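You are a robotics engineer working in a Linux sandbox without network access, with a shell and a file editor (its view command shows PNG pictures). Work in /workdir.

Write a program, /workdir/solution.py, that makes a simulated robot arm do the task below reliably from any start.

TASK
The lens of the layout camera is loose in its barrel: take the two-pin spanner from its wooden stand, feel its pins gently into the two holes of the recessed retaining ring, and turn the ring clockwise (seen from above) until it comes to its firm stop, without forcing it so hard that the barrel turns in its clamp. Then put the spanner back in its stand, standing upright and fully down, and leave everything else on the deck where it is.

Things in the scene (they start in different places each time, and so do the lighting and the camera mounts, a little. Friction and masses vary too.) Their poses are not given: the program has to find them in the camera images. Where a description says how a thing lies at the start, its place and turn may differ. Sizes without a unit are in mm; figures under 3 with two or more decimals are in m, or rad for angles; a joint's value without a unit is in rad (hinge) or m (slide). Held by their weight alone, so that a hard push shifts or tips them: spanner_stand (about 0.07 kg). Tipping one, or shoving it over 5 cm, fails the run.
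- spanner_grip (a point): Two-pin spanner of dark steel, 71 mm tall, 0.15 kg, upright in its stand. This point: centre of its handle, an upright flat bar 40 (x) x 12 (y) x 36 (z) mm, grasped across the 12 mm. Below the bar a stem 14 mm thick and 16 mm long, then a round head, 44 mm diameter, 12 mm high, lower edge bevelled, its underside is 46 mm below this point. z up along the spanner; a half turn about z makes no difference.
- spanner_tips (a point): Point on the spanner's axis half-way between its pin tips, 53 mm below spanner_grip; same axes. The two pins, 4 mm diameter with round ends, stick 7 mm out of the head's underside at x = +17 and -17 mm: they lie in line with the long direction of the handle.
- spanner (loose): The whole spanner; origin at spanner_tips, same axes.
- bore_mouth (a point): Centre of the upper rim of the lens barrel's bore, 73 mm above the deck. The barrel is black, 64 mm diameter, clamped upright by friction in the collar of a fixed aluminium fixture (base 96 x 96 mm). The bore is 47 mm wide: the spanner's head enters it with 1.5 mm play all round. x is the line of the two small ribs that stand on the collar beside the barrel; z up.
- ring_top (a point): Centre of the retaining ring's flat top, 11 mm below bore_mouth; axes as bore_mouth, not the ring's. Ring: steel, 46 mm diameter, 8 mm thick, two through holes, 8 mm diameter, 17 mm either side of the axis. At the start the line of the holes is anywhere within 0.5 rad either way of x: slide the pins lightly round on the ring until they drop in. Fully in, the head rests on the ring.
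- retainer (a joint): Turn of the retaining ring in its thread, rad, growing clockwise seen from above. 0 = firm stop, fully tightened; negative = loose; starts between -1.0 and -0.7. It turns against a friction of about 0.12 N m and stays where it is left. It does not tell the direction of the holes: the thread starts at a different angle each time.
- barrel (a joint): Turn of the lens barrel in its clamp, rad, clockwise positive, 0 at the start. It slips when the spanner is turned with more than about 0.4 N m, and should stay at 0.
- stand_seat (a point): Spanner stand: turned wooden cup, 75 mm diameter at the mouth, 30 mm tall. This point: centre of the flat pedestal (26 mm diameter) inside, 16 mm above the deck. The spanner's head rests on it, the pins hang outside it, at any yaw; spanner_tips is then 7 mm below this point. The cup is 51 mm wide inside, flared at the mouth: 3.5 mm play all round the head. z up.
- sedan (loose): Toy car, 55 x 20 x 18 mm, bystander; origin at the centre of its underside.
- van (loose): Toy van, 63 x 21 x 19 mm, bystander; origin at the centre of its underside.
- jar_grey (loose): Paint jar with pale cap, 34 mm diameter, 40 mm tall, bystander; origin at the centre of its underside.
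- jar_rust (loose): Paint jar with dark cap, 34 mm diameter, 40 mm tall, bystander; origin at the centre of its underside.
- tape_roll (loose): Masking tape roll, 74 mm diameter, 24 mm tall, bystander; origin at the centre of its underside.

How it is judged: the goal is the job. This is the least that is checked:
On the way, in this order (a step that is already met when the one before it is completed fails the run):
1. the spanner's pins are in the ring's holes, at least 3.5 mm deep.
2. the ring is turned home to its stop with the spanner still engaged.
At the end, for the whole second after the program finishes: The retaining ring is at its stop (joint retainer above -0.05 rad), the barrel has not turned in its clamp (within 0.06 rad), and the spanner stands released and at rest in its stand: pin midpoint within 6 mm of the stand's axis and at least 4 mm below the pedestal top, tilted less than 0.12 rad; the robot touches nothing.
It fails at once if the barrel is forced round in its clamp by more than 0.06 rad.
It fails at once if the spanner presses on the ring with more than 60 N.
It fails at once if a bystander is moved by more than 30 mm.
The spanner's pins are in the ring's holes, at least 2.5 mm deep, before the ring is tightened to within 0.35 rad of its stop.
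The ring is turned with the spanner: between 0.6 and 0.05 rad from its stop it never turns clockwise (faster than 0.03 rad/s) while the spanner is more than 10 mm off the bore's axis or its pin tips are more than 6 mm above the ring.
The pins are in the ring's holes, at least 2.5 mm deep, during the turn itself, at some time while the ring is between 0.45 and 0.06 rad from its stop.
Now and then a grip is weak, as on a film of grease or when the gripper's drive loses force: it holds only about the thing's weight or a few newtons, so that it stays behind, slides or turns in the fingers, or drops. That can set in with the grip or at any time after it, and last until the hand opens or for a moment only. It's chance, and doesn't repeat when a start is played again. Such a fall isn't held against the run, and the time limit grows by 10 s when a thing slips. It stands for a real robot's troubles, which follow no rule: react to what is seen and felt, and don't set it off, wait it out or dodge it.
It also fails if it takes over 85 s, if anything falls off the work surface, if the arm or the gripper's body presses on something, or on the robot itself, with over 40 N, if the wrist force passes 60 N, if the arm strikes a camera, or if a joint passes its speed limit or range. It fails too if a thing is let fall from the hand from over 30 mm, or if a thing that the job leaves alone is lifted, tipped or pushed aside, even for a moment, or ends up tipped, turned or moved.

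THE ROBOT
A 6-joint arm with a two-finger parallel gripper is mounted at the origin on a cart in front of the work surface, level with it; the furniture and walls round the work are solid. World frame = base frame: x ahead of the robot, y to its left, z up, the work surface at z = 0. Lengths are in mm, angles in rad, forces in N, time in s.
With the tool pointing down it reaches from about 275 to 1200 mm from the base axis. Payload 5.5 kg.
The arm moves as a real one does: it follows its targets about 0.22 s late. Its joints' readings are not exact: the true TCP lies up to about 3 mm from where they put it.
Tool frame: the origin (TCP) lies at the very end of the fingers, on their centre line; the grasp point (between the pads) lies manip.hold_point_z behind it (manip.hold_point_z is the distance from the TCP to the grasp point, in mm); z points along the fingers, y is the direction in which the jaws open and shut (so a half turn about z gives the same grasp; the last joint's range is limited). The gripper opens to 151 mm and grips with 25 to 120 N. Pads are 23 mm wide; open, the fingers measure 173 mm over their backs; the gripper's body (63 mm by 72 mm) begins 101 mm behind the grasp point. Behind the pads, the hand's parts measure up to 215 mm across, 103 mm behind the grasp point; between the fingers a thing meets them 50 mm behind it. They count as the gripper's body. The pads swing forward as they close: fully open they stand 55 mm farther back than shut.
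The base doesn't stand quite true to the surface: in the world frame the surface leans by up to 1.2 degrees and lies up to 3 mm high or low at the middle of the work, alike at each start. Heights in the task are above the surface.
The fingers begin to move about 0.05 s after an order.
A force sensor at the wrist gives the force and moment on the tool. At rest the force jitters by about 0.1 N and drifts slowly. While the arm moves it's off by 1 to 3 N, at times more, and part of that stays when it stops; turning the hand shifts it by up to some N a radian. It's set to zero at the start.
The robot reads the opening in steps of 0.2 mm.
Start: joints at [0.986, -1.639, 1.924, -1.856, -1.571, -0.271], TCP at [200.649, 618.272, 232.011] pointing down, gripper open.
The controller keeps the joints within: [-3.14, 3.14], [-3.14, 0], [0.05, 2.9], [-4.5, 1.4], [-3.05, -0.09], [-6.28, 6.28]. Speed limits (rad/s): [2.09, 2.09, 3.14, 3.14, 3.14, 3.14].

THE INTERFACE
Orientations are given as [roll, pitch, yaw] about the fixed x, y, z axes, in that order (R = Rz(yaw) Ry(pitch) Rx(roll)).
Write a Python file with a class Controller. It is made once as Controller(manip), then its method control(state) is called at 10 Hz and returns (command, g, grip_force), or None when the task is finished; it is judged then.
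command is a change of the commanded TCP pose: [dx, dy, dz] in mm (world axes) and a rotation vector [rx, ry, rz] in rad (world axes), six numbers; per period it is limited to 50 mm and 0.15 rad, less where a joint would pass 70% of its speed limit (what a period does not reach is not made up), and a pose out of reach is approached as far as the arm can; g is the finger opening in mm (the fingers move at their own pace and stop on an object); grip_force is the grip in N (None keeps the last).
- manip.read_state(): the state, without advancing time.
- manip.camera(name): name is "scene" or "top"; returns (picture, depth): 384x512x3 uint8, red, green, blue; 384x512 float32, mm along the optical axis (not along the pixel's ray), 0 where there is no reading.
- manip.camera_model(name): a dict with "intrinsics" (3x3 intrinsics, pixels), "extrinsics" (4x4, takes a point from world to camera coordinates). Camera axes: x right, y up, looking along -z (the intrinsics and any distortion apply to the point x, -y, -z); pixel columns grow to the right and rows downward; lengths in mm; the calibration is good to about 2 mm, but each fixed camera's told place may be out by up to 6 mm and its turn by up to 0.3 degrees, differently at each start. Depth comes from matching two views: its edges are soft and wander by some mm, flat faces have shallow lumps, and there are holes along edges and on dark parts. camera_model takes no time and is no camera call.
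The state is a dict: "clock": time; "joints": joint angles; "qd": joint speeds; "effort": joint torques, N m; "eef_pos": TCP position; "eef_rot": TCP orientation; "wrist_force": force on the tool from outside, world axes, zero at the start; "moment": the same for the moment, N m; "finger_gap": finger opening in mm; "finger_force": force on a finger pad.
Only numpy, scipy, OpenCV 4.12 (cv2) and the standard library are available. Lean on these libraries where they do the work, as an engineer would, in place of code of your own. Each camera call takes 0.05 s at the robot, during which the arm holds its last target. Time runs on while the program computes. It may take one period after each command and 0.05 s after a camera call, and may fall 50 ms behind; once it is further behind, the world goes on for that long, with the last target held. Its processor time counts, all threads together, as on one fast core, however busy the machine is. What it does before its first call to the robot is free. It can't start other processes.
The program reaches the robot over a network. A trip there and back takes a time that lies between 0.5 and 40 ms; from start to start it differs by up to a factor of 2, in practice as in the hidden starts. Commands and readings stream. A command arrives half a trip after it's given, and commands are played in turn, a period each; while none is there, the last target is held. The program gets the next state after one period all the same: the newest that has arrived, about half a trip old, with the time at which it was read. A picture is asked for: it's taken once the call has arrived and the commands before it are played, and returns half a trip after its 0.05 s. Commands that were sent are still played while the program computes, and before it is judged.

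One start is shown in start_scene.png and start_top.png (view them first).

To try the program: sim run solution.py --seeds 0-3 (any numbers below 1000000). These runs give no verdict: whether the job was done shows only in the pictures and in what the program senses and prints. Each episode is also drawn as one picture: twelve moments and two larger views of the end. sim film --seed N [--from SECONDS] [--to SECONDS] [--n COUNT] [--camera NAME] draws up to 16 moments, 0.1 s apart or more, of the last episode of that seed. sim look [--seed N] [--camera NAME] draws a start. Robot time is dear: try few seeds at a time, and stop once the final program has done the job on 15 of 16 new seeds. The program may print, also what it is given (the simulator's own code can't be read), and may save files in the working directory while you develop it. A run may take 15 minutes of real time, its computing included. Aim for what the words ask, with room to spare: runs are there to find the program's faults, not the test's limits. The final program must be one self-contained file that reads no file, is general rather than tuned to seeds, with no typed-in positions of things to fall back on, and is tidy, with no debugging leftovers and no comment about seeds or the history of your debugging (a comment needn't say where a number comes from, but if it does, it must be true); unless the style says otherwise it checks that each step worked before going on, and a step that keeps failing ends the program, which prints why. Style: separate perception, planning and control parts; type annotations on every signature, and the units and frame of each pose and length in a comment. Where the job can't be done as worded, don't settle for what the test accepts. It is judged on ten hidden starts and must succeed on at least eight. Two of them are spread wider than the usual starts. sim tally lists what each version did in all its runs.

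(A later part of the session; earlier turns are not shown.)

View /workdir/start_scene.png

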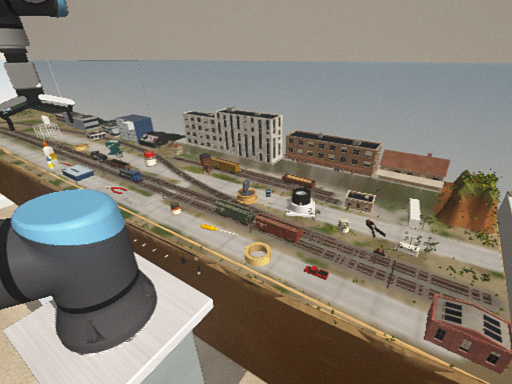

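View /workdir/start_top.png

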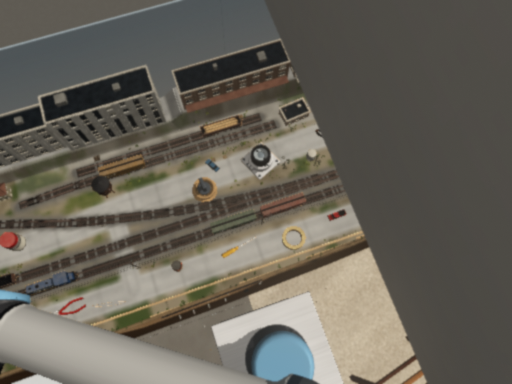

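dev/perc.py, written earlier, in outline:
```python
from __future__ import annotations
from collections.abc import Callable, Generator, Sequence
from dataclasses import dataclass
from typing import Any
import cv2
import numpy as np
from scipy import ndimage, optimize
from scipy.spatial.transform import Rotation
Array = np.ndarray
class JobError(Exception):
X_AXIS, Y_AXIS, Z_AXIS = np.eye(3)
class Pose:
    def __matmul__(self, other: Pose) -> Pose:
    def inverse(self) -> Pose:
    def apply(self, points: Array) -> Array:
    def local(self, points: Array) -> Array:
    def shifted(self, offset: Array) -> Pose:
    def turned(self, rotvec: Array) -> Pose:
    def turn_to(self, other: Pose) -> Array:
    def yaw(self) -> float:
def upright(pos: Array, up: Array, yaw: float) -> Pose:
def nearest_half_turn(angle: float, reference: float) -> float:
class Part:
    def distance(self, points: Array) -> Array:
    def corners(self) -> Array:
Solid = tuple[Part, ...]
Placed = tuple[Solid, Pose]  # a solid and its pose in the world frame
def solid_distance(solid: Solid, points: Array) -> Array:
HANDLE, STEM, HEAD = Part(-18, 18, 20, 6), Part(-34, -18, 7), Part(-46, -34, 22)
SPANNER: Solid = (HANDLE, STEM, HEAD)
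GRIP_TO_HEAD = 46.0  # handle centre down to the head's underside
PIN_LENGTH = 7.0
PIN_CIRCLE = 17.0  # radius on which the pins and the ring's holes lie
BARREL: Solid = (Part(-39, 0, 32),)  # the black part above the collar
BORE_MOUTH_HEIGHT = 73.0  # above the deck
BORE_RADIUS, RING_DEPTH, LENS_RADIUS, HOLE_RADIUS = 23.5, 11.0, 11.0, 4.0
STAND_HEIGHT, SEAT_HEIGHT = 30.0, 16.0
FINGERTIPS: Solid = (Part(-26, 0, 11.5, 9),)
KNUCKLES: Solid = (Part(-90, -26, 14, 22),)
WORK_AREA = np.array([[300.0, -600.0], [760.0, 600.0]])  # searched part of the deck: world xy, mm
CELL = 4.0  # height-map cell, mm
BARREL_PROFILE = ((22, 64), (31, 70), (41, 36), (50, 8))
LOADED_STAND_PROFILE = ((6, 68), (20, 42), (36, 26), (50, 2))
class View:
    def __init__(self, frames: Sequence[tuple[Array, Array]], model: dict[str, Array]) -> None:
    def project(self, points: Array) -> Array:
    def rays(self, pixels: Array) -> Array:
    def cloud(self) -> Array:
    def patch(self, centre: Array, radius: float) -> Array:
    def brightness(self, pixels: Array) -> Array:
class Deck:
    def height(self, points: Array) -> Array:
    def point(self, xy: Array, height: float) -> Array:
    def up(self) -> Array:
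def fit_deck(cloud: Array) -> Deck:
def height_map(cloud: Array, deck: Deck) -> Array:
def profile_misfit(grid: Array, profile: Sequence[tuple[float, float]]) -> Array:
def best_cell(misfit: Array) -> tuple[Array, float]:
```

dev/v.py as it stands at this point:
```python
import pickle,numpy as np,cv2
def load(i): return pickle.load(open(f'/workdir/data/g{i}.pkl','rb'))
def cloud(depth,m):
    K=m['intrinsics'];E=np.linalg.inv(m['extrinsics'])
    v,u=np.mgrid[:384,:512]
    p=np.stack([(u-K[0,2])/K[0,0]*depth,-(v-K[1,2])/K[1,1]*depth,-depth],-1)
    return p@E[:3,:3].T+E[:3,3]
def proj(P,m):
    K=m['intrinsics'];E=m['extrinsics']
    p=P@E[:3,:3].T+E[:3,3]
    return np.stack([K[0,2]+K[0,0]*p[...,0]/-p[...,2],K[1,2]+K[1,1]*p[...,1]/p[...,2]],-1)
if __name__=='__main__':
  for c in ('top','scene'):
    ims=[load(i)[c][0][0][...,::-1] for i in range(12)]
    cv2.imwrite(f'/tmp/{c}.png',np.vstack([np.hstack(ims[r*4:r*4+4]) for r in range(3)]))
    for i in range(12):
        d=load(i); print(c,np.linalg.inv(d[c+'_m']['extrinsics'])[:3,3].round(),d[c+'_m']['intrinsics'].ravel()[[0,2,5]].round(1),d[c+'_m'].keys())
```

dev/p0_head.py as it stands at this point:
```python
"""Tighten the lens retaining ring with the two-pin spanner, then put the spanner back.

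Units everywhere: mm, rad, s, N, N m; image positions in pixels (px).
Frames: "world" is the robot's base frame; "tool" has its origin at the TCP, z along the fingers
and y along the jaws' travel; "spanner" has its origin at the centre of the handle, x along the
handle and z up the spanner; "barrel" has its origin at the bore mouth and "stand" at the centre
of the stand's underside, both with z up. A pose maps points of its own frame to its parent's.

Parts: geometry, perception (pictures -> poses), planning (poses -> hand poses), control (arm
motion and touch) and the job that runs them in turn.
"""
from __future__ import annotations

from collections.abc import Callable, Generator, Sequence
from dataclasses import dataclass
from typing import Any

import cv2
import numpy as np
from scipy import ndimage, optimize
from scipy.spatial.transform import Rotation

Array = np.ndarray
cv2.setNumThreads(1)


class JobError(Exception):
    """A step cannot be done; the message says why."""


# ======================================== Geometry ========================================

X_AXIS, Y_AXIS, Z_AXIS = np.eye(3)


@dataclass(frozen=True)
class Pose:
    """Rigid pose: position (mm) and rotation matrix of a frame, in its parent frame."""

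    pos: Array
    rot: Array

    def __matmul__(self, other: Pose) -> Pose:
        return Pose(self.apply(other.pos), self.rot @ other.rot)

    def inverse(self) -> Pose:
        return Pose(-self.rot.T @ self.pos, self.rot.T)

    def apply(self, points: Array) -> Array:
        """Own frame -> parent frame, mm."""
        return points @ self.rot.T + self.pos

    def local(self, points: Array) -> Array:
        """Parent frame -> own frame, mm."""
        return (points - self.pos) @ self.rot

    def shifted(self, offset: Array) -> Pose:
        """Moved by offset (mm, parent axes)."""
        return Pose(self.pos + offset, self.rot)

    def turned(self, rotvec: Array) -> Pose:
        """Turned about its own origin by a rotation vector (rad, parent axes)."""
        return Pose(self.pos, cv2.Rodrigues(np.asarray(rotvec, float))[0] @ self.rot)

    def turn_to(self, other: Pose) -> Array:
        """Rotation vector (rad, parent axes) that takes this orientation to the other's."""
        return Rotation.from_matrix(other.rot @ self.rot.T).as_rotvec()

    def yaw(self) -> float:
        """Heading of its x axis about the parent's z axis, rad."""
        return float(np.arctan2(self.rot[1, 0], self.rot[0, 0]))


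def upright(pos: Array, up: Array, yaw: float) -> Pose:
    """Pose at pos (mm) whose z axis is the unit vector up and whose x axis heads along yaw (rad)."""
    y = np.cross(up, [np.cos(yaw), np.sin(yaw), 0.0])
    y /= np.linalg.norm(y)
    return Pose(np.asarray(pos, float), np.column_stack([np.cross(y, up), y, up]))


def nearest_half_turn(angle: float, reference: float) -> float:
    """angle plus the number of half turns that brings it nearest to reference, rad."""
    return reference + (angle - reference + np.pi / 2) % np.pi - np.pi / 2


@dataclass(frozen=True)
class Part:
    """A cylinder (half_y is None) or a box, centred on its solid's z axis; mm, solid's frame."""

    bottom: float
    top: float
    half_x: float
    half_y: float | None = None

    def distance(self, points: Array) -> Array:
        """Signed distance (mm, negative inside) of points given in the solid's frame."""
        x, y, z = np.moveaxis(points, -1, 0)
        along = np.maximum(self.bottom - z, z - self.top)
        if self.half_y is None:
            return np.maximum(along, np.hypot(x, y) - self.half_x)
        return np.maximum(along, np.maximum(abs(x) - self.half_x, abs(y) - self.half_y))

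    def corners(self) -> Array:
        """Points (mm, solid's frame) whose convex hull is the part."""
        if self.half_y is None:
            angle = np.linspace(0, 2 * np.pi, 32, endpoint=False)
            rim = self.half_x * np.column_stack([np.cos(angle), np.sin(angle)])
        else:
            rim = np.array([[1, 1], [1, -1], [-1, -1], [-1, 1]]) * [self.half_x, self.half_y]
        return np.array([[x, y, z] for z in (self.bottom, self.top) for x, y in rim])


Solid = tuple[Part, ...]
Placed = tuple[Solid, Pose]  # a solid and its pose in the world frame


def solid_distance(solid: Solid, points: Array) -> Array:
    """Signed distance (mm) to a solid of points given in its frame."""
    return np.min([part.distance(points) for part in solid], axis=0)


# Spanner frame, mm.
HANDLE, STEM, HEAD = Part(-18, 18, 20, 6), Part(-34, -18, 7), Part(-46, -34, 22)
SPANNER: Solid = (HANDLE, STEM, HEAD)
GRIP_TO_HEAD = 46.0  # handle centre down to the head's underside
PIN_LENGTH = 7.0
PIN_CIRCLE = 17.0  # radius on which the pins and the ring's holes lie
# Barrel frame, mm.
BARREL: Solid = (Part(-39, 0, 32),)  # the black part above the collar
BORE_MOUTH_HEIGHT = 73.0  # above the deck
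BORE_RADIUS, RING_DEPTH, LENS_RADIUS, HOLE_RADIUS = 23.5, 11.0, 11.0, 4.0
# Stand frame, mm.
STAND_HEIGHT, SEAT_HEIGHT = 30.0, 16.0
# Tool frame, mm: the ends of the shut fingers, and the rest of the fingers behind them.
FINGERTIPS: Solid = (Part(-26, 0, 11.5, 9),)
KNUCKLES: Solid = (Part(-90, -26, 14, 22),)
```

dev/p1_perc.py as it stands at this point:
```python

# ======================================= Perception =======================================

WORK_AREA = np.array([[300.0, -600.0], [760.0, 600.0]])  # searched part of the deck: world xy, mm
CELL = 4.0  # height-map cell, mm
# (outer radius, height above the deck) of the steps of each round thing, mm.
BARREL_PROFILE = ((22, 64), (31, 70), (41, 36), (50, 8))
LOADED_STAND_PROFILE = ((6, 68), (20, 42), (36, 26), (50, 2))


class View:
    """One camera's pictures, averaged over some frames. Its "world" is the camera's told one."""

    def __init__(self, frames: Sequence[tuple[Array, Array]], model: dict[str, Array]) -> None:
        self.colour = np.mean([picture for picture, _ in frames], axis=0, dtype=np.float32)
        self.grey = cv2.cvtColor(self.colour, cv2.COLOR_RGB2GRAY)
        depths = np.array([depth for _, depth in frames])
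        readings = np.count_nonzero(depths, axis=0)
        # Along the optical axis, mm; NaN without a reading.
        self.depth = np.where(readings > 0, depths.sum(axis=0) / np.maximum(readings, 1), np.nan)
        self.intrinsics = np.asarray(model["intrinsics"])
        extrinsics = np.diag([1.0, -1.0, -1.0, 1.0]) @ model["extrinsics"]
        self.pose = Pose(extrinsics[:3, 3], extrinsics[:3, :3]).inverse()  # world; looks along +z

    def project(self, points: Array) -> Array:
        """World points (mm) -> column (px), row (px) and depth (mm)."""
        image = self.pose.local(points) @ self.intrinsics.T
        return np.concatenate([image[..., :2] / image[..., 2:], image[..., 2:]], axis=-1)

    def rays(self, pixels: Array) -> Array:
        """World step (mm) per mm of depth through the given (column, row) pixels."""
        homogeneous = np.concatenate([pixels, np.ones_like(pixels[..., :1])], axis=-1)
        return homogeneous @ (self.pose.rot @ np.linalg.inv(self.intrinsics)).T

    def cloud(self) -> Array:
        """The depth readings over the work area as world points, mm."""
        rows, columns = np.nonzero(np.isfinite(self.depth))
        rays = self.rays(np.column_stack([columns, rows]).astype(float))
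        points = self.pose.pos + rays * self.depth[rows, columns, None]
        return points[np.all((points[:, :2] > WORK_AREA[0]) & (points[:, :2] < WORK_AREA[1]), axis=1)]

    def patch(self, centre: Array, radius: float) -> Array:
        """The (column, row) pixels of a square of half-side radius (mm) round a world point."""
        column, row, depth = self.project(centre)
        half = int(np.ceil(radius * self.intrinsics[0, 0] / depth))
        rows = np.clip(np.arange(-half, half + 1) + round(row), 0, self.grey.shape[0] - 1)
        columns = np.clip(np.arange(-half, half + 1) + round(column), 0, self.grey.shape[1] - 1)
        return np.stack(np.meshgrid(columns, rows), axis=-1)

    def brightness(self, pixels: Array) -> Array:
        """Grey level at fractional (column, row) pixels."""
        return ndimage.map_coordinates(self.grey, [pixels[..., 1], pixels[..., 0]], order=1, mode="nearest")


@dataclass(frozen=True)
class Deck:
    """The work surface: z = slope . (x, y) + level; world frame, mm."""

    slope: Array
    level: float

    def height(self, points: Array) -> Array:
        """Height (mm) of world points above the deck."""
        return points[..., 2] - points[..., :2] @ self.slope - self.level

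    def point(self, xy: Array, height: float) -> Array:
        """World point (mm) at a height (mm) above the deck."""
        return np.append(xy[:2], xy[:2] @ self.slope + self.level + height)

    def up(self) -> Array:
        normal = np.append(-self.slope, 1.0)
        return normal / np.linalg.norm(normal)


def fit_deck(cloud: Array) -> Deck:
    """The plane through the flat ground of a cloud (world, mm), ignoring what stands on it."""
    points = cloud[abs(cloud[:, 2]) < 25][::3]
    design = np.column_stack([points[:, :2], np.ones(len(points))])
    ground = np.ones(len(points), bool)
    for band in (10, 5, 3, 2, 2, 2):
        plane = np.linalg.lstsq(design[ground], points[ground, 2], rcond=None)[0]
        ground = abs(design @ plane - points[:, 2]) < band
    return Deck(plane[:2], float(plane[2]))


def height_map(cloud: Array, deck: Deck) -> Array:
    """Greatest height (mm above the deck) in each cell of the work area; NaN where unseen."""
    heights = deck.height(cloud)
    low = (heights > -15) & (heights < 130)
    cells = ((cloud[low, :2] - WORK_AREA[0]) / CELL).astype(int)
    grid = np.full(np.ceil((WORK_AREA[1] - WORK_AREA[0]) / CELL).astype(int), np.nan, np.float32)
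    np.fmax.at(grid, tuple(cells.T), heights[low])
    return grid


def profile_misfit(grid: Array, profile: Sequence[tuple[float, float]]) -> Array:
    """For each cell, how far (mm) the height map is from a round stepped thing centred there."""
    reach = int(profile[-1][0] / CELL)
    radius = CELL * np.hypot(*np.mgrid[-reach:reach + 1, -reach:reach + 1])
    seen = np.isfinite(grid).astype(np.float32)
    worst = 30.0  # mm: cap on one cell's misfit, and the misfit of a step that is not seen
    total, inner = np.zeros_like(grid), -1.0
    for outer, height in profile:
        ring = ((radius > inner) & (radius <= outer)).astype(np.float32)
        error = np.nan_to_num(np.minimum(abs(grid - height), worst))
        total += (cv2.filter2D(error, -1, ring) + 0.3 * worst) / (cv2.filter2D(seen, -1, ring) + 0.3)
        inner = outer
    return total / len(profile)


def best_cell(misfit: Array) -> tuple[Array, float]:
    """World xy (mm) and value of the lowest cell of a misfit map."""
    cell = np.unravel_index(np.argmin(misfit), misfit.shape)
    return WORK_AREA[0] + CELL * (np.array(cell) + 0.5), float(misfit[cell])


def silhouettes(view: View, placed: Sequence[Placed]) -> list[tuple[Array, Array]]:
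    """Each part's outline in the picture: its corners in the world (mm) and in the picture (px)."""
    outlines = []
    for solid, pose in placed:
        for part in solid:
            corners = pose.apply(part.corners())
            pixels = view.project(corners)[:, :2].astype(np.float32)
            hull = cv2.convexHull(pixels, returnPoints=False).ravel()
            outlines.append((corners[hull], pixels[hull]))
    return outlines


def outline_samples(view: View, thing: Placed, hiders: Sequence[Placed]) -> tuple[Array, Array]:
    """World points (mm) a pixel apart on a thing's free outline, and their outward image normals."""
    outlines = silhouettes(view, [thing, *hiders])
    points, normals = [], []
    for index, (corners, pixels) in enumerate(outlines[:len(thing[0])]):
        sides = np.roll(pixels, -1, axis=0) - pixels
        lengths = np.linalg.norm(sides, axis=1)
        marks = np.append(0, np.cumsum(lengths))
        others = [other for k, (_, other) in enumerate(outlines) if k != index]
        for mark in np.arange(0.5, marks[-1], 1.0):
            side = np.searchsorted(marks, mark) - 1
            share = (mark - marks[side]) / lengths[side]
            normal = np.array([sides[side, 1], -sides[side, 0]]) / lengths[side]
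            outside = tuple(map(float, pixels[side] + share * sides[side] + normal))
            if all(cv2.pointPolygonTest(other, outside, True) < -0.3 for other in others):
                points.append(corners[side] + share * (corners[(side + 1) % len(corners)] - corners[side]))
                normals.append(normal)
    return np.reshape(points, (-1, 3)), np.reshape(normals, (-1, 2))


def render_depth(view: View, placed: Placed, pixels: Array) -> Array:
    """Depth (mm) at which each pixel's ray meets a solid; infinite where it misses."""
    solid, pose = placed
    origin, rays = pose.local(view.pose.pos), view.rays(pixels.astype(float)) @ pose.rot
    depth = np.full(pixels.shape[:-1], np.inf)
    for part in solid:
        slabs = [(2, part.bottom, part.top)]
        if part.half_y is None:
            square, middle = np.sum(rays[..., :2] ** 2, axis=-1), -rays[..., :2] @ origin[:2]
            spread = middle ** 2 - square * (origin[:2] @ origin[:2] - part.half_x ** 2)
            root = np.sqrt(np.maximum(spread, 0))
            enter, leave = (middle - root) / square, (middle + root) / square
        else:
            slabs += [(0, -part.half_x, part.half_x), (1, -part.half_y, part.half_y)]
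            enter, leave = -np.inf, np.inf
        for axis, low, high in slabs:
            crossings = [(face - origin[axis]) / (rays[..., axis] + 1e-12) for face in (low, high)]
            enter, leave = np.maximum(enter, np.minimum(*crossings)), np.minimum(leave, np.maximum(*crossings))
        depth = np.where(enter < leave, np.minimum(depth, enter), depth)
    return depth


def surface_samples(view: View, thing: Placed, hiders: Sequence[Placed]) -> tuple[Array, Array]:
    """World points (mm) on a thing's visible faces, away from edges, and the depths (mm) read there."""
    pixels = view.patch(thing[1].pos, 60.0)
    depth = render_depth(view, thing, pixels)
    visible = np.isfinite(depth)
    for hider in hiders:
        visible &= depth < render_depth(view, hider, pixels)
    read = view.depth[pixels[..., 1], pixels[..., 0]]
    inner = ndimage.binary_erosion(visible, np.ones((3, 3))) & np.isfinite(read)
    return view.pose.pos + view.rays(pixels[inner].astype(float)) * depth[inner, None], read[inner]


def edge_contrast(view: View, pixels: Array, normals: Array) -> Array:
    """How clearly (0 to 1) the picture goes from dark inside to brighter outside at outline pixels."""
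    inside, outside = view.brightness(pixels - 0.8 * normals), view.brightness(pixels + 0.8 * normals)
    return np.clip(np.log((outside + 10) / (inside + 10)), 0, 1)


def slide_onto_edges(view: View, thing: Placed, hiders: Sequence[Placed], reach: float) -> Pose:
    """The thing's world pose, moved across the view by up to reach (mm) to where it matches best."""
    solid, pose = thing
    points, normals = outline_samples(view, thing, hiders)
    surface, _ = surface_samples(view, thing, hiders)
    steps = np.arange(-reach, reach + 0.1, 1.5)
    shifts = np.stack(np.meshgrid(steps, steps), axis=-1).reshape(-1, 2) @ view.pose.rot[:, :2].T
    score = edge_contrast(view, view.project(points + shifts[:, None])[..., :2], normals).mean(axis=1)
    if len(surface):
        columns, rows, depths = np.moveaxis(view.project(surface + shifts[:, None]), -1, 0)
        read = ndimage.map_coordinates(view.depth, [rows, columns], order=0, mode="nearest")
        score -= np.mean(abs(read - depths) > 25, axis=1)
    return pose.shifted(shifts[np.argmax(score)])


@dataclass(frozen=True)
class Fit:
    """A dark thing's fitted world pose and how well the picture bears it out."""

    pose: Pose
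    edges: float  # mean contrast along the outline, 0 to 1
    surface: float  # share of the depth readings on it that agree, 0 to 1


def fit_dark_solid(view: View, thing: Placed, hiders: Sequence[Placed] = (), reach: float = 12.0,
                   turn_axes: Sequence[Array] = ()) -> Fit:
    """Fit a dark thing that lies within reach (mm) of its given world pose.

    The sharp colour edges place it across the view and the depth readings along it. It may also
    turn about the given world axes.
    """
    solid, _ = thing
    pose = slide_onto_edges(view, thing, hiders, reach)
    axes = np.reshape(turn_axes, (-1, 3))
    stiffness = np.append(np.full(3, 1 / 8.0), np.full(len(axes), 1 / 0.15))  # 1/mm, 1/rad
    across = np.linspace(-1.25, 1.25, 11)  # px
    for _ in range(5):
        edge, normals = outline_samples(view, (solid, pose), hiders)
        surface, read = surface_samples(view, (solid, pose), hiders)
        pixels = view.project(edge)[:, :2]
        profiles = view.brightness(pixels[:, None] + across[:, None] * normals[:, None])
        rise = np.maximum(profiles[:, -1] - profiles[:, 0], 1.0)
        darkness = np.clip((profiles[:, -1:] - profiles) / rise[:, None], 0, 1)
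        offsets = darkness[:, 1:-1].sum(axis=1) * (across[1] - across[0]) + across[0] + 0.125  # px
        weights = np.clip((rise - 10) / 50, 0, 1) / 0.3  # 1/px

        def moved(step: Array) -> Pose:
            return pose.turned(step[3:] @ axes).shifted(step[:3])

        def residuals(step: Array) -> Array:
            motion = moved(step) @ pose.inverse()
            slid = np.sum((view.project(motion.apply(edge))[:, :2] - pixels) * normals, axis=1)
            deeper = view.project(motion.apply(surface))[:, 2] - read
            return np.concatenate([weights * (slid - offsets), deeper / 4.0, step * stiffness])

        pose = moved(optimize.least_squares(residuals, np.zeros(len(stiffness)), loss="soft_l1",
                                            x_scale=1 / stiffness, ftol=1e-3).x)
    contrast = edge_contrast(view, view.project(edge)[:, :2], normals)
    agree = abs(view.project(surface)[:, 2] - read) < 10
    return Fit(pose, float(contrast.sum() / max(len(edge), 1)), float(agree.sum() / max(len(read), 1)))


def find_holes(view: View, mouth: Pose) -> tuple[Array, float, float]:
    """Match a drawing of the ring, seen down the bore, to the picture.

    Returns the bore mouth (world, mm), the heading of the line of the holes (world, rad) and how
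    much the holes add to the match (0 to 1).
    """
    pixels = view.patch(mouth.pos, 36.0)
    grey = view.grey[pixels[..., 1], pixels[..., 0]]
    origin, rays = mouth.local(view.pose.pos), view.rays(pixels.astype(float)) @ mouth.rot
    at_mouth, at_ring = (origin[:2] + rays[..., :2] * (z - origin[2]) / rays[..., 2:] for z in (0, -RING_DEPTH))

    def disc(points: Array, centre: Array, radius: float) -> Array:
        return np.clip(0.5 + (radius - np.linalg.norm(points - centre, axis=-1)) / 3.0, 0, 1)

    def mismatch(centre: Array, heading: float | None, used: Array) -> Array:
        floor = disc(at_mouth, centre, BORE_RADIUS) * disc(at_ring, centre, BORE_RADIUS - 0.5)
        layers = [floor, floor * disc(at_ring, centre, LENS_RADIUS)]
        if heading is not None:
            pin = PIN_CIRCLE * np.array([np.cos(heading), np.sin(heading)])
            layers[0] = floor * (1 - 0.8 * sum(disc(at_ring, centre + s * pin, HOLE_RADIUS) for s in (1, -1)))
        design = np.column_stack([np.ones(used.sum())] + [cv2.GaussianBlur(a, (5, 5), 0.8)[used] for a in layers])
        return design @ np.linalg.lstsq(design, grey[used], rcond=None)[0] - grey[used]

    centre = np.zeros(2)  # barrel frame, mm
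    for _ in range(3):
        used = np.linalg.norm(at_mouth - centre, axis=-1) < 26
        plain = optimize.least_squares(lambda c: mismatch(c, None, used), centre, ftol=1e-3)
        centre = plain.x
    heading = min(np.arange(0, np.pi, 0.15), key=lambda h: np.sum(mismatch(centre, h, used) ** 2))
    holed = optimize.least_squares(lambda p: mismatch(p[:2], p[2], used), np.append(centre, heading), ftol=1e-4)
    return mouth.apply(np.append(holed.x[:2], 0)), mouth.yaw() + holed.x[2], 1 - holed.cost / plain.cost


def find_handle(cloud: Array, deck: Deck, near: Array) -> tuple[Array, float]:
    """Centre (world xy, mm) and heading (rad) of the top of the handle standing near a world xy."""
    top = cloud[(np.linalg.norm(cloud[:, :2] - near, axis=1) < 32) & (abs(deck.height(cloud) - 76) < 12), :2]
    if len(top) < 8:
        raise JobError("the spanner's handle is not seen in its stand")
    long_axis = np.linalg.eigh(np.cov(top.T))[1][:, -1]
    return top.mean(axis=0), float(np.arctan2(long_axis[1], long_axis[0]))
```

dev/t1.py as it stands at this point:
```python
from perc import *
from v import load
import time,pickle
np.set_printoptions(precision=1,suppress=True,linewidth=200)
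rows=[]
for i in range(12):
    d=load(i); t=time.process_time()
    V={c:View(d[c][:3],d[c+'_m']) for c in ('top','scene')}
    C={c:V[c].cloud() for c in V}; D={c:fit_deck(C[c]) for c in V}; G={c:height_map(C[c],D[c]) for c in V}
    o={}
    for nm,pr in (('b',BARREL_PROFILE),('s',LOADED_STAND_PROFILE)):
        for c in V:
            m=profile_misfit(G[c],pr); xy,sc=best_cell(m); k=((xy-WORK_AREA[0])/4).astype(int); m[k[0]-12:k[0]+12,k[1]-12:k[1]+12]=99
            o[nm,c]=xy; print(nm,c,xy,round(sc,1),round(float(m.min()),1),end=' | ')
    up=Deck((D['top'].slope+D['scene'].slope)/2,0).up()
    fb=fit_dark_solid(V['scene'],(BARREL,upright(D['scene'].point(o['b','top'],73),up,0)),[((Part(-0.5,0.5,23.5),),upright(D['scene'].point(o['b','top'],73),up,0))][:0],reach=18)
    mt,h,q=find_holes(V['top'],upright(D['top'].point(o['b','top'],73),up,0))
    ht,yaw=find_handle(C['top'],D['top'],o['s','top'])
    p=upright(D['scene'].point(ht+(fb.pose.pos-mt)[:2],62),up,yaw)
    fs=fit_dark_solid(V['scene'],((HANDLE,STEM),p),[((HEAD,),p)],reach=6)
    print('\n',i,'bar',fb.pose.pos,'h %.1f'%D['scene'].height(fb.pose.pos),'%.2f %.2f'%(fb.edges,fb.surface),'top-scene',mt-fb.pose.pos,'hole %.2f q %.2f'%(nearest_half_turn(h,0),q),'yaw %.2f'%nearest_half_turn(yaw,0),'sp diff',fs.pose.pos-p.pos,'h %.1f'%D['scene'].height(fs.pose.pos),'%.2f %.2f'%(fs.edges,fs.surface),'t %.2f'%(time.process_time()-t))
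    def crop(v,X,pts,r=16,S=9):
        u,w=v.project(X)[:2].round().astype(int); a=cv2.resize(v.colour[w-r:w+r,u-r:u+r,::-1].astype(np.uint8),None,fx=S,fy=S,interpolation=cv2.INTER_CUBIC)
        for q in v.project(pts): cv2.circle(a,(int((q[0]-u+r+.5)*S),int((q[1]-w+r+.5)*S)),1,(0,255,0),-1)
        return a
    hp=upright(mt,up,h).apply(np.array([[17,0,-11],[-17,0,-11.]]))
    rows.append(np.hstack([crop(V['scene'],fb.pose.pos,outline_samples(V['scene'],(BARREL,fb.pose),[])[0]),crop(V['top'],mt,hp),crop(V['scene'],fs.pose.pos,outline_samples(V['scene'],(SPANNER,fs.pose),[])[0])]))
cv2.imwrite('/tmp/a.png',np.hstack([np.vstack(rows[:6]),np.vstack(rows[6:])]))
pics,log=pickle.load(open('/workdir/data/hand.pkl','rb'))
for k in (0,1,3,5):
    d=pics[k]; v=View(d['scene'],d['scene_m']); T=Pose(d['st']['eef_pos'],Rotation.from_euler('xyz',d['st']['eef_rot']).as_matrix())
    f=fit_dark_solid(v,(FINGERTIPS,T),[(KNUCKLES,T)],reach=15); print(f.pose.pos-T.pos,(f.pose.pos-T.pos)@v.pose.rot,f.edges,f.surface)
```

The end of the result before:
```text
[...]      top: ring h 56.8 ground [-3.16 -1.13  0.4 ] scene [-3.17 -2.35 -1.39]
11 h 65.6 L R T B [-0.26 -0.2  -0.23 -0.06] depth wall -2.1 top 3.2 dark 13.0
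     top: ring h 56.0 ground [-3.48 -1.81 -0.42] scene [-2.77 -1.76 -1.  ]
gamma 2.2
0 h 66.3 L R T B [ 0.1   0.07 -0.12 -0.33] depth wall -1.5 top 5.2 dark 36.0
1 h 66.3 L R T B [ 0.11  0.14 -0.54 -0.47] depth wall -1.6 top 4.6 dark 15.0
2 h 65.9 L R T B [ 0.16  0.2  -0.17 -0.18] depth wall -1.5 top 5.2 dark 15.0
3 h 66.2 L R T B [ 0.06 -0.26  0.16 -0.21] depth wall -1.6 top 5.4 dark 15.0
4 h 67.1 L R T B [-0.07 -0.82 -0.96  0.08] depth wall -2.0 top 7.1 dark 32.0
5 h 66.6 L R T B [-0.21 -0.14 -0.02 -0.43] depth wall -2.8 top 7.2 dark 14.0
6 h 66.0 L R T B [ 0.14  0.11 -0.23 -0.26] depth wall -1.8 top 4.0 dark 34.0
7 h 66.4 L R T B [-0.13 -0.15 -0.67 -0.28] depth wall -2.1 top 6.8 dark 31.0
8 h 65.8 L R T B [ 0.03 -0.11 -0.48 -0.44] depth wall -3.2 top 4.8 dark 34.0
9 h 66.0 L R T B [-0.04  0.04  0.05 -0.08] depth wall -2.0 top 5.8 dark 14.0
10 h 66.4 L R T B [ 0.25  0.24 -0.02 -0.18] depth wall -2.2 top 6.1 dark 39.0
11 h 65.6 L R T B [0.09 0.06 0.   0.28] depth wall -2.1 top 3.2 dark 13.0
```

```bash
cd /workdir/dev; python3 - <<'E'
s=open('p0_head.py').read()
s=s.replace("Part(-39, 0, 32)","Part(-33, 0, 32)")
open('p0_head.py','w').write(s)
s=open('p1_perc.py').read()
s=s.replace("""                   turn_axes: Sequence[Array] = ()) -> Fit:""","""                   move_axes: Array = np.eye(3), turn_axes: Sequence[Array] = ()) -> Fit:""")
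s=s.replace("""It may also
    turn about the given world axes.""","""It may move
    along and turn about the given world axes only.""")
s=s.replace("""    solid, _ = thing
    pose = slide_onto_edges(view, thing, hiders, reach)
    axes = np.reshape(turn_axes, (-1, 3))
    stiffness = np.append(np.full(3, 1 / 8.0), np.full(len(axes), 1 / 0.15))  # 1/mm, 1/rad
""","""    solid, _ = thing
    pose = slide_onto_edges(view, thing, hiders, reach, move_axes[:2] if len(move_axes) < 3 else view.pose.rot.T[:2])
    moves, turns = len(move_axes), np.reshape(turn_axes, (-1, 3))
    stiffness = np.append(np.full(moves, 1 / 8.0), np.full(len(turns), 1 / 0.15))  # 1/mm, 1/rad
""")
s=s.replace("pose.turned(step[3:] @ axes).shifted(step[:3])","pose.turned(step[moves:] @ turns).shifted(step[:moves] @ move_axes)")
s=s.replace("hiders: Sequence[Placed], reach: float) -> Pose:","hiders: Sequence[Placed], reach: float, axes: Array) -> Pose:").replace("moved across the view by up to","moved along two world axes by up to").replace("@ view.pose.rot[:, :2].T","@ axes")
s=s.replace("""        rise = np.maximum(profiles[:, -1] - profiles[:, 0], 1.0)
        darkness = np.clip((profiles[:, -1:] - profiles) / rise[:, None], 0, 1)
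""","""        rise, light = profiles[:, -1] - profiles[:, 0], profiles ** GAMMA
        darkness = np.clip((light[:, -1:] - light) / np.maximum(light[:, -1:] - light[:, :1], 1.0), 0, 1)
""")
s=s.replace("CELL = 4.0","GAMMA = 2.2  # grey level -> light\nCELL = 4.0")
s=s.replace("""    return view.pose.pos + view.rays(pixels[inner]""","""    return view.pose.pos + view.rays(pixels[inner]""")
open('p1_perc.py','w').write(s)
E
cat p0_head.py p1_perc.py > perc.py
cat > t1.py <<'E'
from perc import *
from v import load
import time,pickle
np.set_printoptions(precision=1,suppress=True,linewidth=200)
rows=[]
for i in range(12):
    d=load(i); t=time.process_time()
    V={c:View(d[c][:3],d[c+'_m']) for c in ('top','scene')}
    C={c:V[c].cloud() for c in V}; D={c:fit_deck(C[c]) for c in V}; G={c:height_map(C[c],D[c]) for c in V}
    o={}
    for nm,pr in (('b',BARREL_PROFILE),('s',LOADED_STAND_PROFILE)):
        for c in V:
            m=profile_misfit(G[c],pr); xy,sc=best_cell(m)
            o[nm,c]=xy
    up=Deck((D['top'].slope+D['scene'].slope)/2,0).up()
    fb=fit_dark_solid(V['scene'],(BARREL,upright(D['scene'].point(o['b','top'],68),up,0)),reach=18)
    mt,h,q=find_holes(V['top'],upright(D['top'].point(o['b','top'],67.3),up,0))
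    ht,yaw=find_handle(C['top'],D['top'],o['s','top'])
    p=upright(D['top'].point(ht,62-5.7),up,yaw)
    ft=fit_dark_solid(V['top'],(SPANNER,p),reach=6,move_axes=p.rot.T[:2],turn_axes=[up])
    p2=upright(D['scene'].point(ft.pose.pos+(fb.pose.pos-mt),D['scene'].height(fb.pose.pos)-11),up,ft.pose.yaw())
    fs=fit_dark_solid(V['scene'],((HANDLE,STEM),p2),[((HEAD,),p2)],reach=4.5,move_axes=p.rot.T[:2])
    dd=fs.pose.pos-p2.pos
    print(i,'h %.1f'%D['scene'].height(fb.pose.pos),'top-scene',mt-fb.pose.pos,'yaw %.2f %.2f'%(nearest_half_turn(yaw,0),nearest_half_turn(ft.pose.yaw(),0)),'top rgb-depth',(ft.pose.pos-p.pos)[:2],'scene-top lat,rng',np.array([dd@[.65,-.76,0],dd@[.76,.65,0]]),'%.2f %.2f'%(ft.edges,ft.surface),'%.2f %.2f'%(fs.edges,fs.surface),'t %.2f'%(time.process_time()-t))
    def crop(v,X,pts,r=16,S=9):
        u,w=v.project(X)[:2].round().astype(int); a=cv2.resize(v.colour[w-r:w+r,u-r:u+r,::-1].astype(np.uint8),None,fx=S,fy=S,interpolation=cv2.INTER_CUBIC)
        for q in v.project(pts): cv2.circle(a,(int((q[0]-u+r+.5)*S),int((q[1]-w+r+.5)*S)),1,(0,255,0),-1)
        return a
    rows.append(np.hstack([crop(V['top'],ft.pose.pos,outline_samples(V['top'],(SPANNER,ft.pose),[])[0]),crop(V['scene'],p2.pos,outline_samples(V['scene'],(SPANNER,p2),[])[0]),crop(V['scene'],fs.pose.pos,outline_samples(V['scene'],(SPANNER,fs.pose),[])[0])]))
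cv2.imwrite('/tmp/a.png',np.hstack([np.vstack(rows[:6]),np.vstack(rows[6:])]))
pics,log=pickle.load(open('/workdir/data/hand.pkl','rb'))
for k in (0,1,3,5):
    d=pics[k]; v=View(d['scene'],d['scene_m']); T=Pose(d['st']['eef_pos'],Rotation.from_euler('xyz',d['st']['eef_rot']).as_matrix())
    f=fit_dark_solid(v,(FINGERTIPS,T),[(KNUCKLES,T)],reach=15); print(f.pose.pos-T.pos,(f.pose.pos-T.pos)@v.pose.rot,f.edges,f.surface)
E
OMP_NUM_THREADS=1 python3 t1.py
```

View /tmp/a.png

```text
0 h 65.7 top-scene [1.5 2.1 2.4] yaw 0.70 1.04 top rgb-depth [ 1.5 -3.2] scene-top lat,rng [-4.7  9.3] 0.42 0.73 0.16 0.76 t 0.25
1 h 65.8 top-scene [-6.5  8.  -0.6] yaw -0.63 -0.88 top rgb-depth [1.1 4.1] scene-top lat,rng [ 3.4 -2.9] 0.39 0.74 0.23 0.94 t 0.24
2 h 65.4 top-scene [ 5.8 -3.4  7.3] yaw 0.29 0.84 top rgb-depth [ 3.4 -3.9] scene-top lat,rng [-8.9  4.5] 0.34 0.48 0.41 0.93 t 0.23
3 h 65.6 top-scene [-1.9 -6.1  8.8] yaw -0.21 -0.25 top rgb-depth [2.1 0.6] scene-top lat,rng [-1.2  0.2] 0.46 0.76 0.34 0.93 t 0.23
4 h 66.0 top-scene [-6.3 -1.3 -1.1] yaw 0.44 0.43 top rgb-depth [ 0.3 -0.8] scene-top lat,rng [-5.8  2.3] 0.34 0.74 0.42 0.92 t 0.22
5 h 65.8 top-scene [-3.5 -4.7 -3.3] yaw -0.16 -0.37 top rgb-depth [1.3 1.5] scene-top lat,rng [ 3.1 -2.9] 0.42 0.73 0.27 0.88 t 0.20
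6 h 65.6 top-scene [-2.2 -4.9  2.6] yaw -0.94 -1.10 top rgb-depth [0.7 2.7] scene-top lat,rng [ 0.4 -0.9] 0.40 0.86 0.36 0.94 t 0.21
7 h 65.7 top-scene [3.8 0.8 6.9] yaw 0.19 0.18 top rgb-depth [-1.2  0.9] scene-top lat,rng [4.  3.1] 0.39 0.66 0.38 0.91 t 0.20
8 h 65.3 top-scene [-6.9 -4.2  0.8] yaw -0.62 -0.84 top rgb-depth [5.4 0.7] scene-top lat,rng [-0.  -3.4] 0.45 0.78 0.25 0.97 t 0.20
9 h 65.6 top-scene [ 8.4 -1.3  0.1] yaw -0.68 -0.87 top rgb-depth [0.9 2.4] scene-top lat,rng [-0.2  0. ] 0.46 0.90 0.28 0.96 t 0.22
10 h 65.8 top-scene [ 0.  -1.2 -9.8] yaw -0.26 -0.43 top rgb-depth [3.9 3.3] scene-top lat,rng [7.  0.9] 0.37 0.61 0.19 0.81 t 0.22
11 h 65.1 top-scene [-5.1 -2.   3.1] yaw 0.46 0.75 top rgb-depth [ 3.3 -3.2] scene-top lat,rng [-4.9  2.7] 0.34 0.60 0.51 0.86 t 0.21
[ 1.8 -1.7  0.9] [ 2.5 -1.1  0. ] 0.8872266411781311 0.8333333333333334
[-0.9 -4.1  4.4] [ 2.8 -2.5 -4.8] 0.6753906011581421 1.0
[-0.1 -4.6  3.2] [ 3.6 -1.6 -3.9] 0.6654118895530701 0.9
[-2.1 -4.5  0.1] [ 2.5  1.9 -3.9] 0.5317419171333313 0.9523809523809523
```

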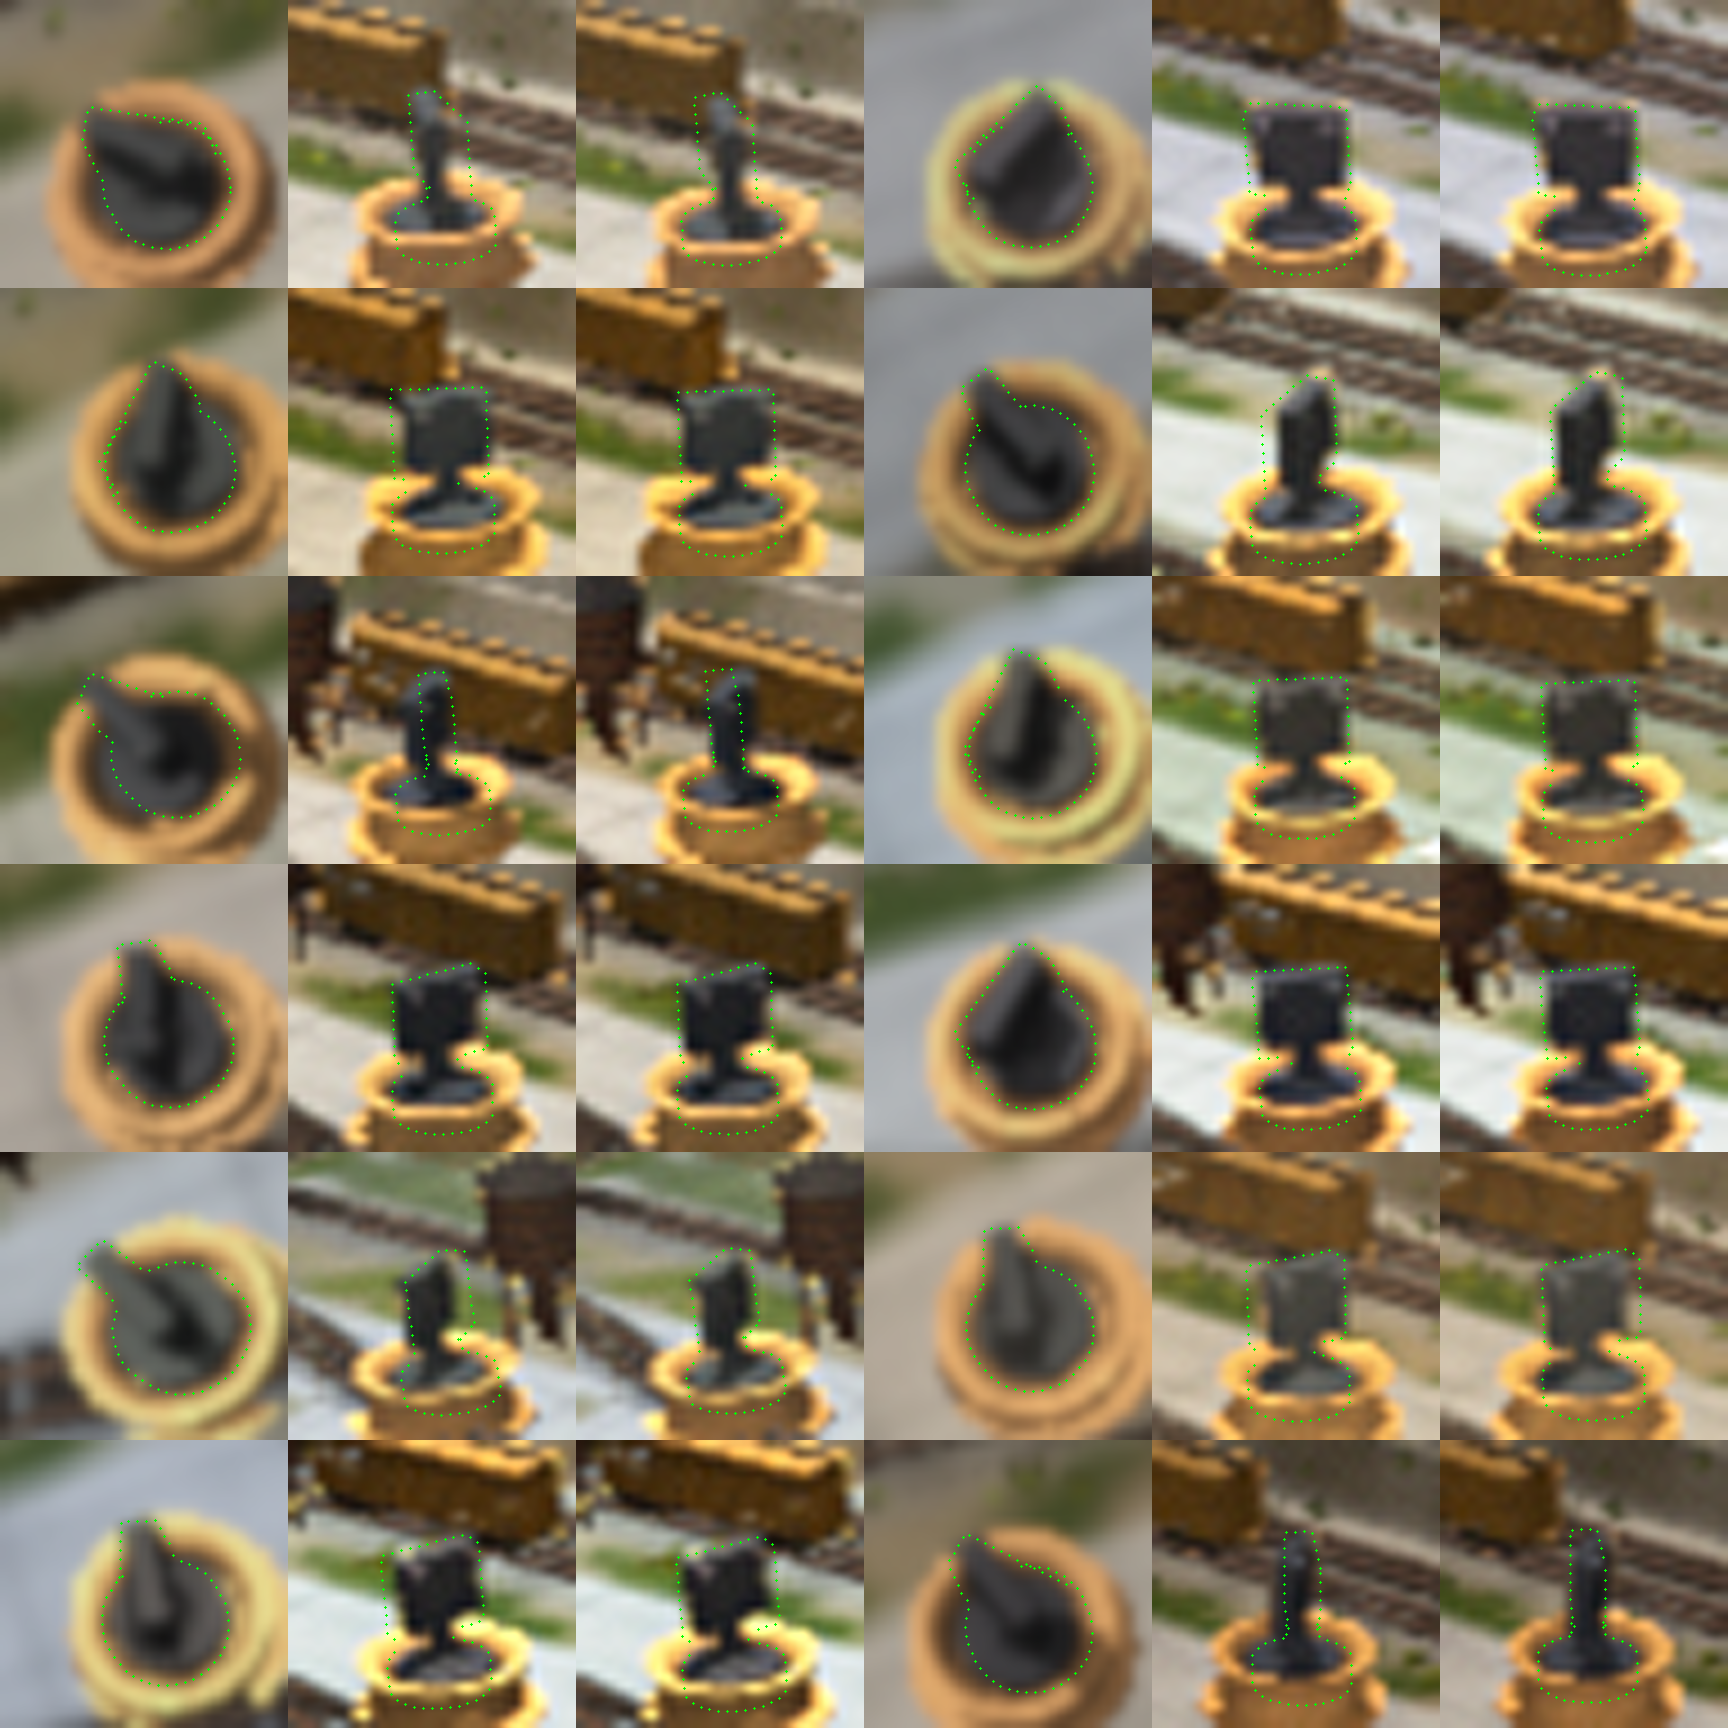

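```bash
cd /workdir; cat > dev/touch.py <<'E'
import numpy as np, pickle
from scipy.spatial.transform import Rotation as R
np.set_printoptions(precision=2,suppress=True,linewidth=200)
class Controller:
    def __init__(s, m):
        s.m=m; s.g=s.run()
    def control(s, st):
        s.st=st
        return next(s.g,None)
    def move(s,p,yaw,g,T):
        Rt=R.from_euler('xyz',[np.pi,0,yaw]); dp=np.array(p)-s.p; dr=(Rt*s.R.inv()).as_rotvec(); n=int(T*10)
        u=np.linspace(0,1,n+1); u=np.diff(u*u*(3-2*u))
        for k in u: yield np.r_[dp*k,dr*k],g,25
        s.p=np.array(p,float); s.R=Rt
        for k in range(6): yield np.zeros(6),g,25
        s.f0=s.st['wrist_force']; s.m0=s.st['moment']
    def pr(s,x=''):
        print('%.2f'%s.st['clock'],x,s.p,s.st['eef_pos'],s.st['wrist_force']-s.f0,s.st['moment']-s.m0,'%.1f %.1f'%(s.st['finger_gap'],s.st['finger_force']))
    def run(s):
        s.p=s.st['eef_pos'].copy(); s.R=R.from_euler('xyz',s.st['eef_rot'])
        yield from s.move([595,-132,150],0,0,3)
        yield from s.move([595,-104,84],0,0,1)
        for i in range(90):
            if s.st['wrist_force'][2]-s.f0[2]>2: break
            s.p[2]-=.2; yield [0,0,-.2,0,0,0],0,25
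            if i%10==0 or s.st['wrist_force'][2]-s.f0[2]>.7: s.pr()
        for i in range(6): yield np.zeros(6),0,25; s.pr()
        z=s.st['eef_pos'][2]
        yield from s.move([595,-104,z+10],0,0,.4)
        yield from s.move([595,-132,z+10],0,90,.6)
        for yaw in (0,np.pi/2):
            yield from s.move([595,-132,z-22],yaw,90,1.5)
            for g in np.arange(90,62,-1.):
                if np.linalg.norm(s.st['wrist_force']-s.f0)>2: break
                yield np.zeros(6),g,25
                if g<76: s.pr(g)
            for i in range(4): yield np.zeros(6),g+1,25; s.pr()
            for i in range(3): yield np.zeros(6),90,25
        yield from s.move([595,-132,z+30],yaw,90,.8)
E
sim run dev/touch.py --seeds 0
```

```text
seed 0: ran (26.92 s)
  peaks (forces smoothed over 0.04 s; joint_speed as a share of its limit): {'wrist_N': 14.23, 'joint_speed': 0.47}
  printed:
    5.28  [ 595.  -104.    83.8] [ 595.   -104.     84.04] [ 0.02 -0.01  0.09] [0.   0.   0.01] 0.0 0.0
    6.28  [ 595.  -104.    81.8] [ 595.   -103.99   82.3 ] [-0.13  0.07 -0.02] [-0.01 -0.02  0.01] 0.0 0.0
    7.28  [ 595.  -104.    79.8] [ 595.01 -103.99   80.31] [0.12 0.23 0.13] [ 0.   -0.01  0.01] -0.0 0.0
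    8.28  [ 595.  -104.    77.8] [ 595.   -104.     78.31] [0.13 0.12 0.1 ] [-0.   -0.   -0.01] 0.0 0.0
    9.28  [ 595.  -104.    75.8] [ 595.   -104.     76.31] [-0.    0.01  0.26] [ 0.   -0.01  0.  ] -0.0 0.0
    10.28  [ 595.  -104.    73.8] [ 595.   -103.99   74.31] [ 0.11 -0.02  0.17] [ 0.01 -0.   -0.01] 0.0 0.0
    10.58  [ 595.  -104.    73.2] [ 595.01 -104.     73.72] [-0.44  0.24  1.69] [0.08 0.18 0.01] 0.0 0.8
    10.68  [ 595. -104.   73.] [ 595.06 -104.02   73.63] [-2.01  0.94  5.16] [ 0.33  0.82 -0.  ] 0.0 2.4
    10.78  [ 595. -104.   73.] [ 595.1  -104.04   73.56] [-4.03  1.51  8.63] [ 0.61  1.51 -0.01] 0.0 4.2
    10.88  [ 595. -104.   73.] [ 595.13 -104.07   73.52] [-5.29  2.17 11.13] [ 0.81  2.04 -0.01] 0.0 5.4
    10.98  [ 595. -104.   73.] [ 595.15 -104.07   73.5 ] [-5.77  2.4  12.07] [0.91 2.26 0.  ] 0.0 5.9
    11.08  [ 595. -104.   73.] [ 595.16 -104.06   73.5 ] [-6.09  2.42 12.41] [0.93 2.36 0.01] 0.0 6.2
    11.18  [ 595. -104.   73.] [ 595.15 -104.07   73.49] [-6.22  2.54 12.64] [0.94 2.42 0.  ] 0.0 6.3
    11.28  [ 595. -104.   73.] [ 595.15 -104.08   73.49] [-6.27  2.49 12.7 ] [ 0.95  2.43 -0.  ] 0.0 6.3
    17.18 75.0 [ 595.   -132.     51.49] [ 595.01 -132.     51.51] [ 0.05 -0.01 -0.06] [-0.01 -0.01  0.02] 75.3 0.0
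    17.28 74.0 [ 595.   -132.     51.49] [ 595.   -131.98   51.5 ] [0.08 0.11 0.02] [ 0.02 -0.    0.02] 74.3 0.0
    17.38 73.0 [ 595.   -132.     51.49] [ 595.   -131.99   51.5 ] [0.15 0.02 0.01] [0.01 0.01 0.02] 73.3 0.0
    17.48 72.0 [ 595.   -132.     51.49] [ 595.   -131.99   51.5 ] [ 0.03  0.05 -0.08] [0.01 0.   0.02] 72.4 0.0
    17.58 71.0 [ 595.   -132.     51.49] [ 595.  -132.    51.5] [-0.01  0.03  0.04] [0.02 0.   0.02] 71.2 0.0
    17.68 70.0 [ 595.   -132.     51.49] [ 595.01 -131.99   51.51] [-0.06  0.07 -0.02] [0.   0.01 0.01] 70.3 0.0
    17.78 69.0 [ 595.   -132.     51.49] [ 595.   -131.99   51.51] [ 0.04  0.02 -0.02] [ 0.01 -0.    0.01] 69.3 0.0
    17.88 68.0 [ 595.   -132.     51.49] [ 595.   -131.99   51.5 ] [ 0.    0.06 -0.01] [ 0.01 -0.01  0.01] 68.4 0.0
    17.98 67.0 [ 595.   -132.     51.49] [ 595.   -131.99   51.51] [ 0.02  0.06 -0.11] [ 0.   -0.01  0.03] 67.4 0.0
    18.08 66.0 [ 595.   -132.     51.49] [ 595.  -132.    51.5] [ 0.1   0.04 -0.12] [0.   0.   0.01] 66.2 0.0
    18.18 65.0 [ 595.   -132.     51.49] [ 595.04 -132.12   51.57] [-1.62 -4.34  4.  ] [-1.83  0.46 -0.06] 65.3 2.3
    18.28  [ 595.   -132.     51.49] [ 595.08 -132.38   51.71] [-1.59 -2.96  2.04] [-1.2   0.6  -0.05] 65.1 1.5
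    18.38  [ 595.   -132.     51.49] [ 595.08 -132.39   51.71] [-1.55 -2.78  2.1 ] [-1.2   0.59 -0.06] 65.1 1.5
    18.48  [ 595.   -132.     51.49] [ 595.08 -132.4    51.71] [-1.67 -2.98  2.08] [-1.19  0.56 -0.07] 65.1 1.5
    18.58  [ 595.   -132.     51.49] [ 595.09 -132.38   51.7 ] [-1.63 -3.01  2.13] [-1.19  0.59 -0.06] 65.1 1.5
    22.58 75.0 [ 595.   -132.     51.49] [ 595.01 -131.99   51.51] [ 0.1   0.22 -0.1 ] [-0.02 -0.   -0.  ] 75.3 0.0
    22.68 74.0 [ 595.   -132.     51.49] [ 594.99 -131.99   51.49] [ 0.14  0.2  -0.13] [-0.02  0.01  0.01] 74.3 0.0
    22.78 73.0 [ 595.   -132.     51.49] [ 595.01 -131.99   51.5 ] [ 0.11  0.18 -0.16] [-0.01  0.01  0.01] 73.3 0.0
    22.88 72.0 [ 595.   -132.     51.49] [ 594.99 -131.98   51.49] [ 0.08  0.23 -0.09] [-0.02 -0.01  0.  ] 72.4 0.0
    22.98 71.0 [ 595.   -132.     51.49] [ 595.   -131.99   51.5 ] [ 0.11  0.18 -0.12] [-0.03  0.   -0.  ] 71.2 0.0
    23.08 70.0 [ 595.   -132.     51.49] [ 595.   -131.99   51.51] [ 0.06  0.25 -0.11] [-0.01 -0.01  0.  ] 70.3 0.0
    23.18 69.0 [ 595.   -132.     51.49] [ 595.   -131.99   51.51] [-0.01  0.18 -0.01] [-0.03  0.01 -0.01] 69.3 0.0
    23.28 68.0 [ 595.   -132.     51.49] [ 595.  -132.    51.5] [ 0.04  0.14 -0.02] [-0.03 -0.01  0.01] 68.4 0.0
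    23.38 67.0 [ 595.   -132.     51.49] [ 594.99 -131.98   51.5 ] [ 0.07  0.16 -0.1 ] [-0.02 -0.   -0.01] 67.4 0.0
    23.48 66.0 [ 595.   -132.     51.49] [ 595.13 -132.02   51.58] [3.62 0.96 2.92] [ 0.2  -1.57  0.04] 66.4 2.0
    23.58  [ 595.   -132.     51.49] [ 595.4  -132.04   51.75] [2.65 0.9  0.67] [ 0.25 -0.99  0.04] 66.0 1.3
    23.68  [ 595.   -132.     51.49] [ 595.39 -132.02   51.74] [2.56 0.85 0.83] [ 0.25 -0.97  0.04] 66.0 1.3
    23.78  [ 595.   -132.     51.49] [ 595.39 -132.04   51.75] [2.62 0.82 0.83] [ 0.24 -0.99  0.05] 66.0 1.3
    23.88  [ 595.   -132.     51.49] [ 595.39 -132.04   51.75] [2.56 0.87 0.7 ] [ 0.25 -0.99  0.04] 66.0 1.3
seed 0 drawn, picture: /workdir/pics/film_14_0.png
1 run
```

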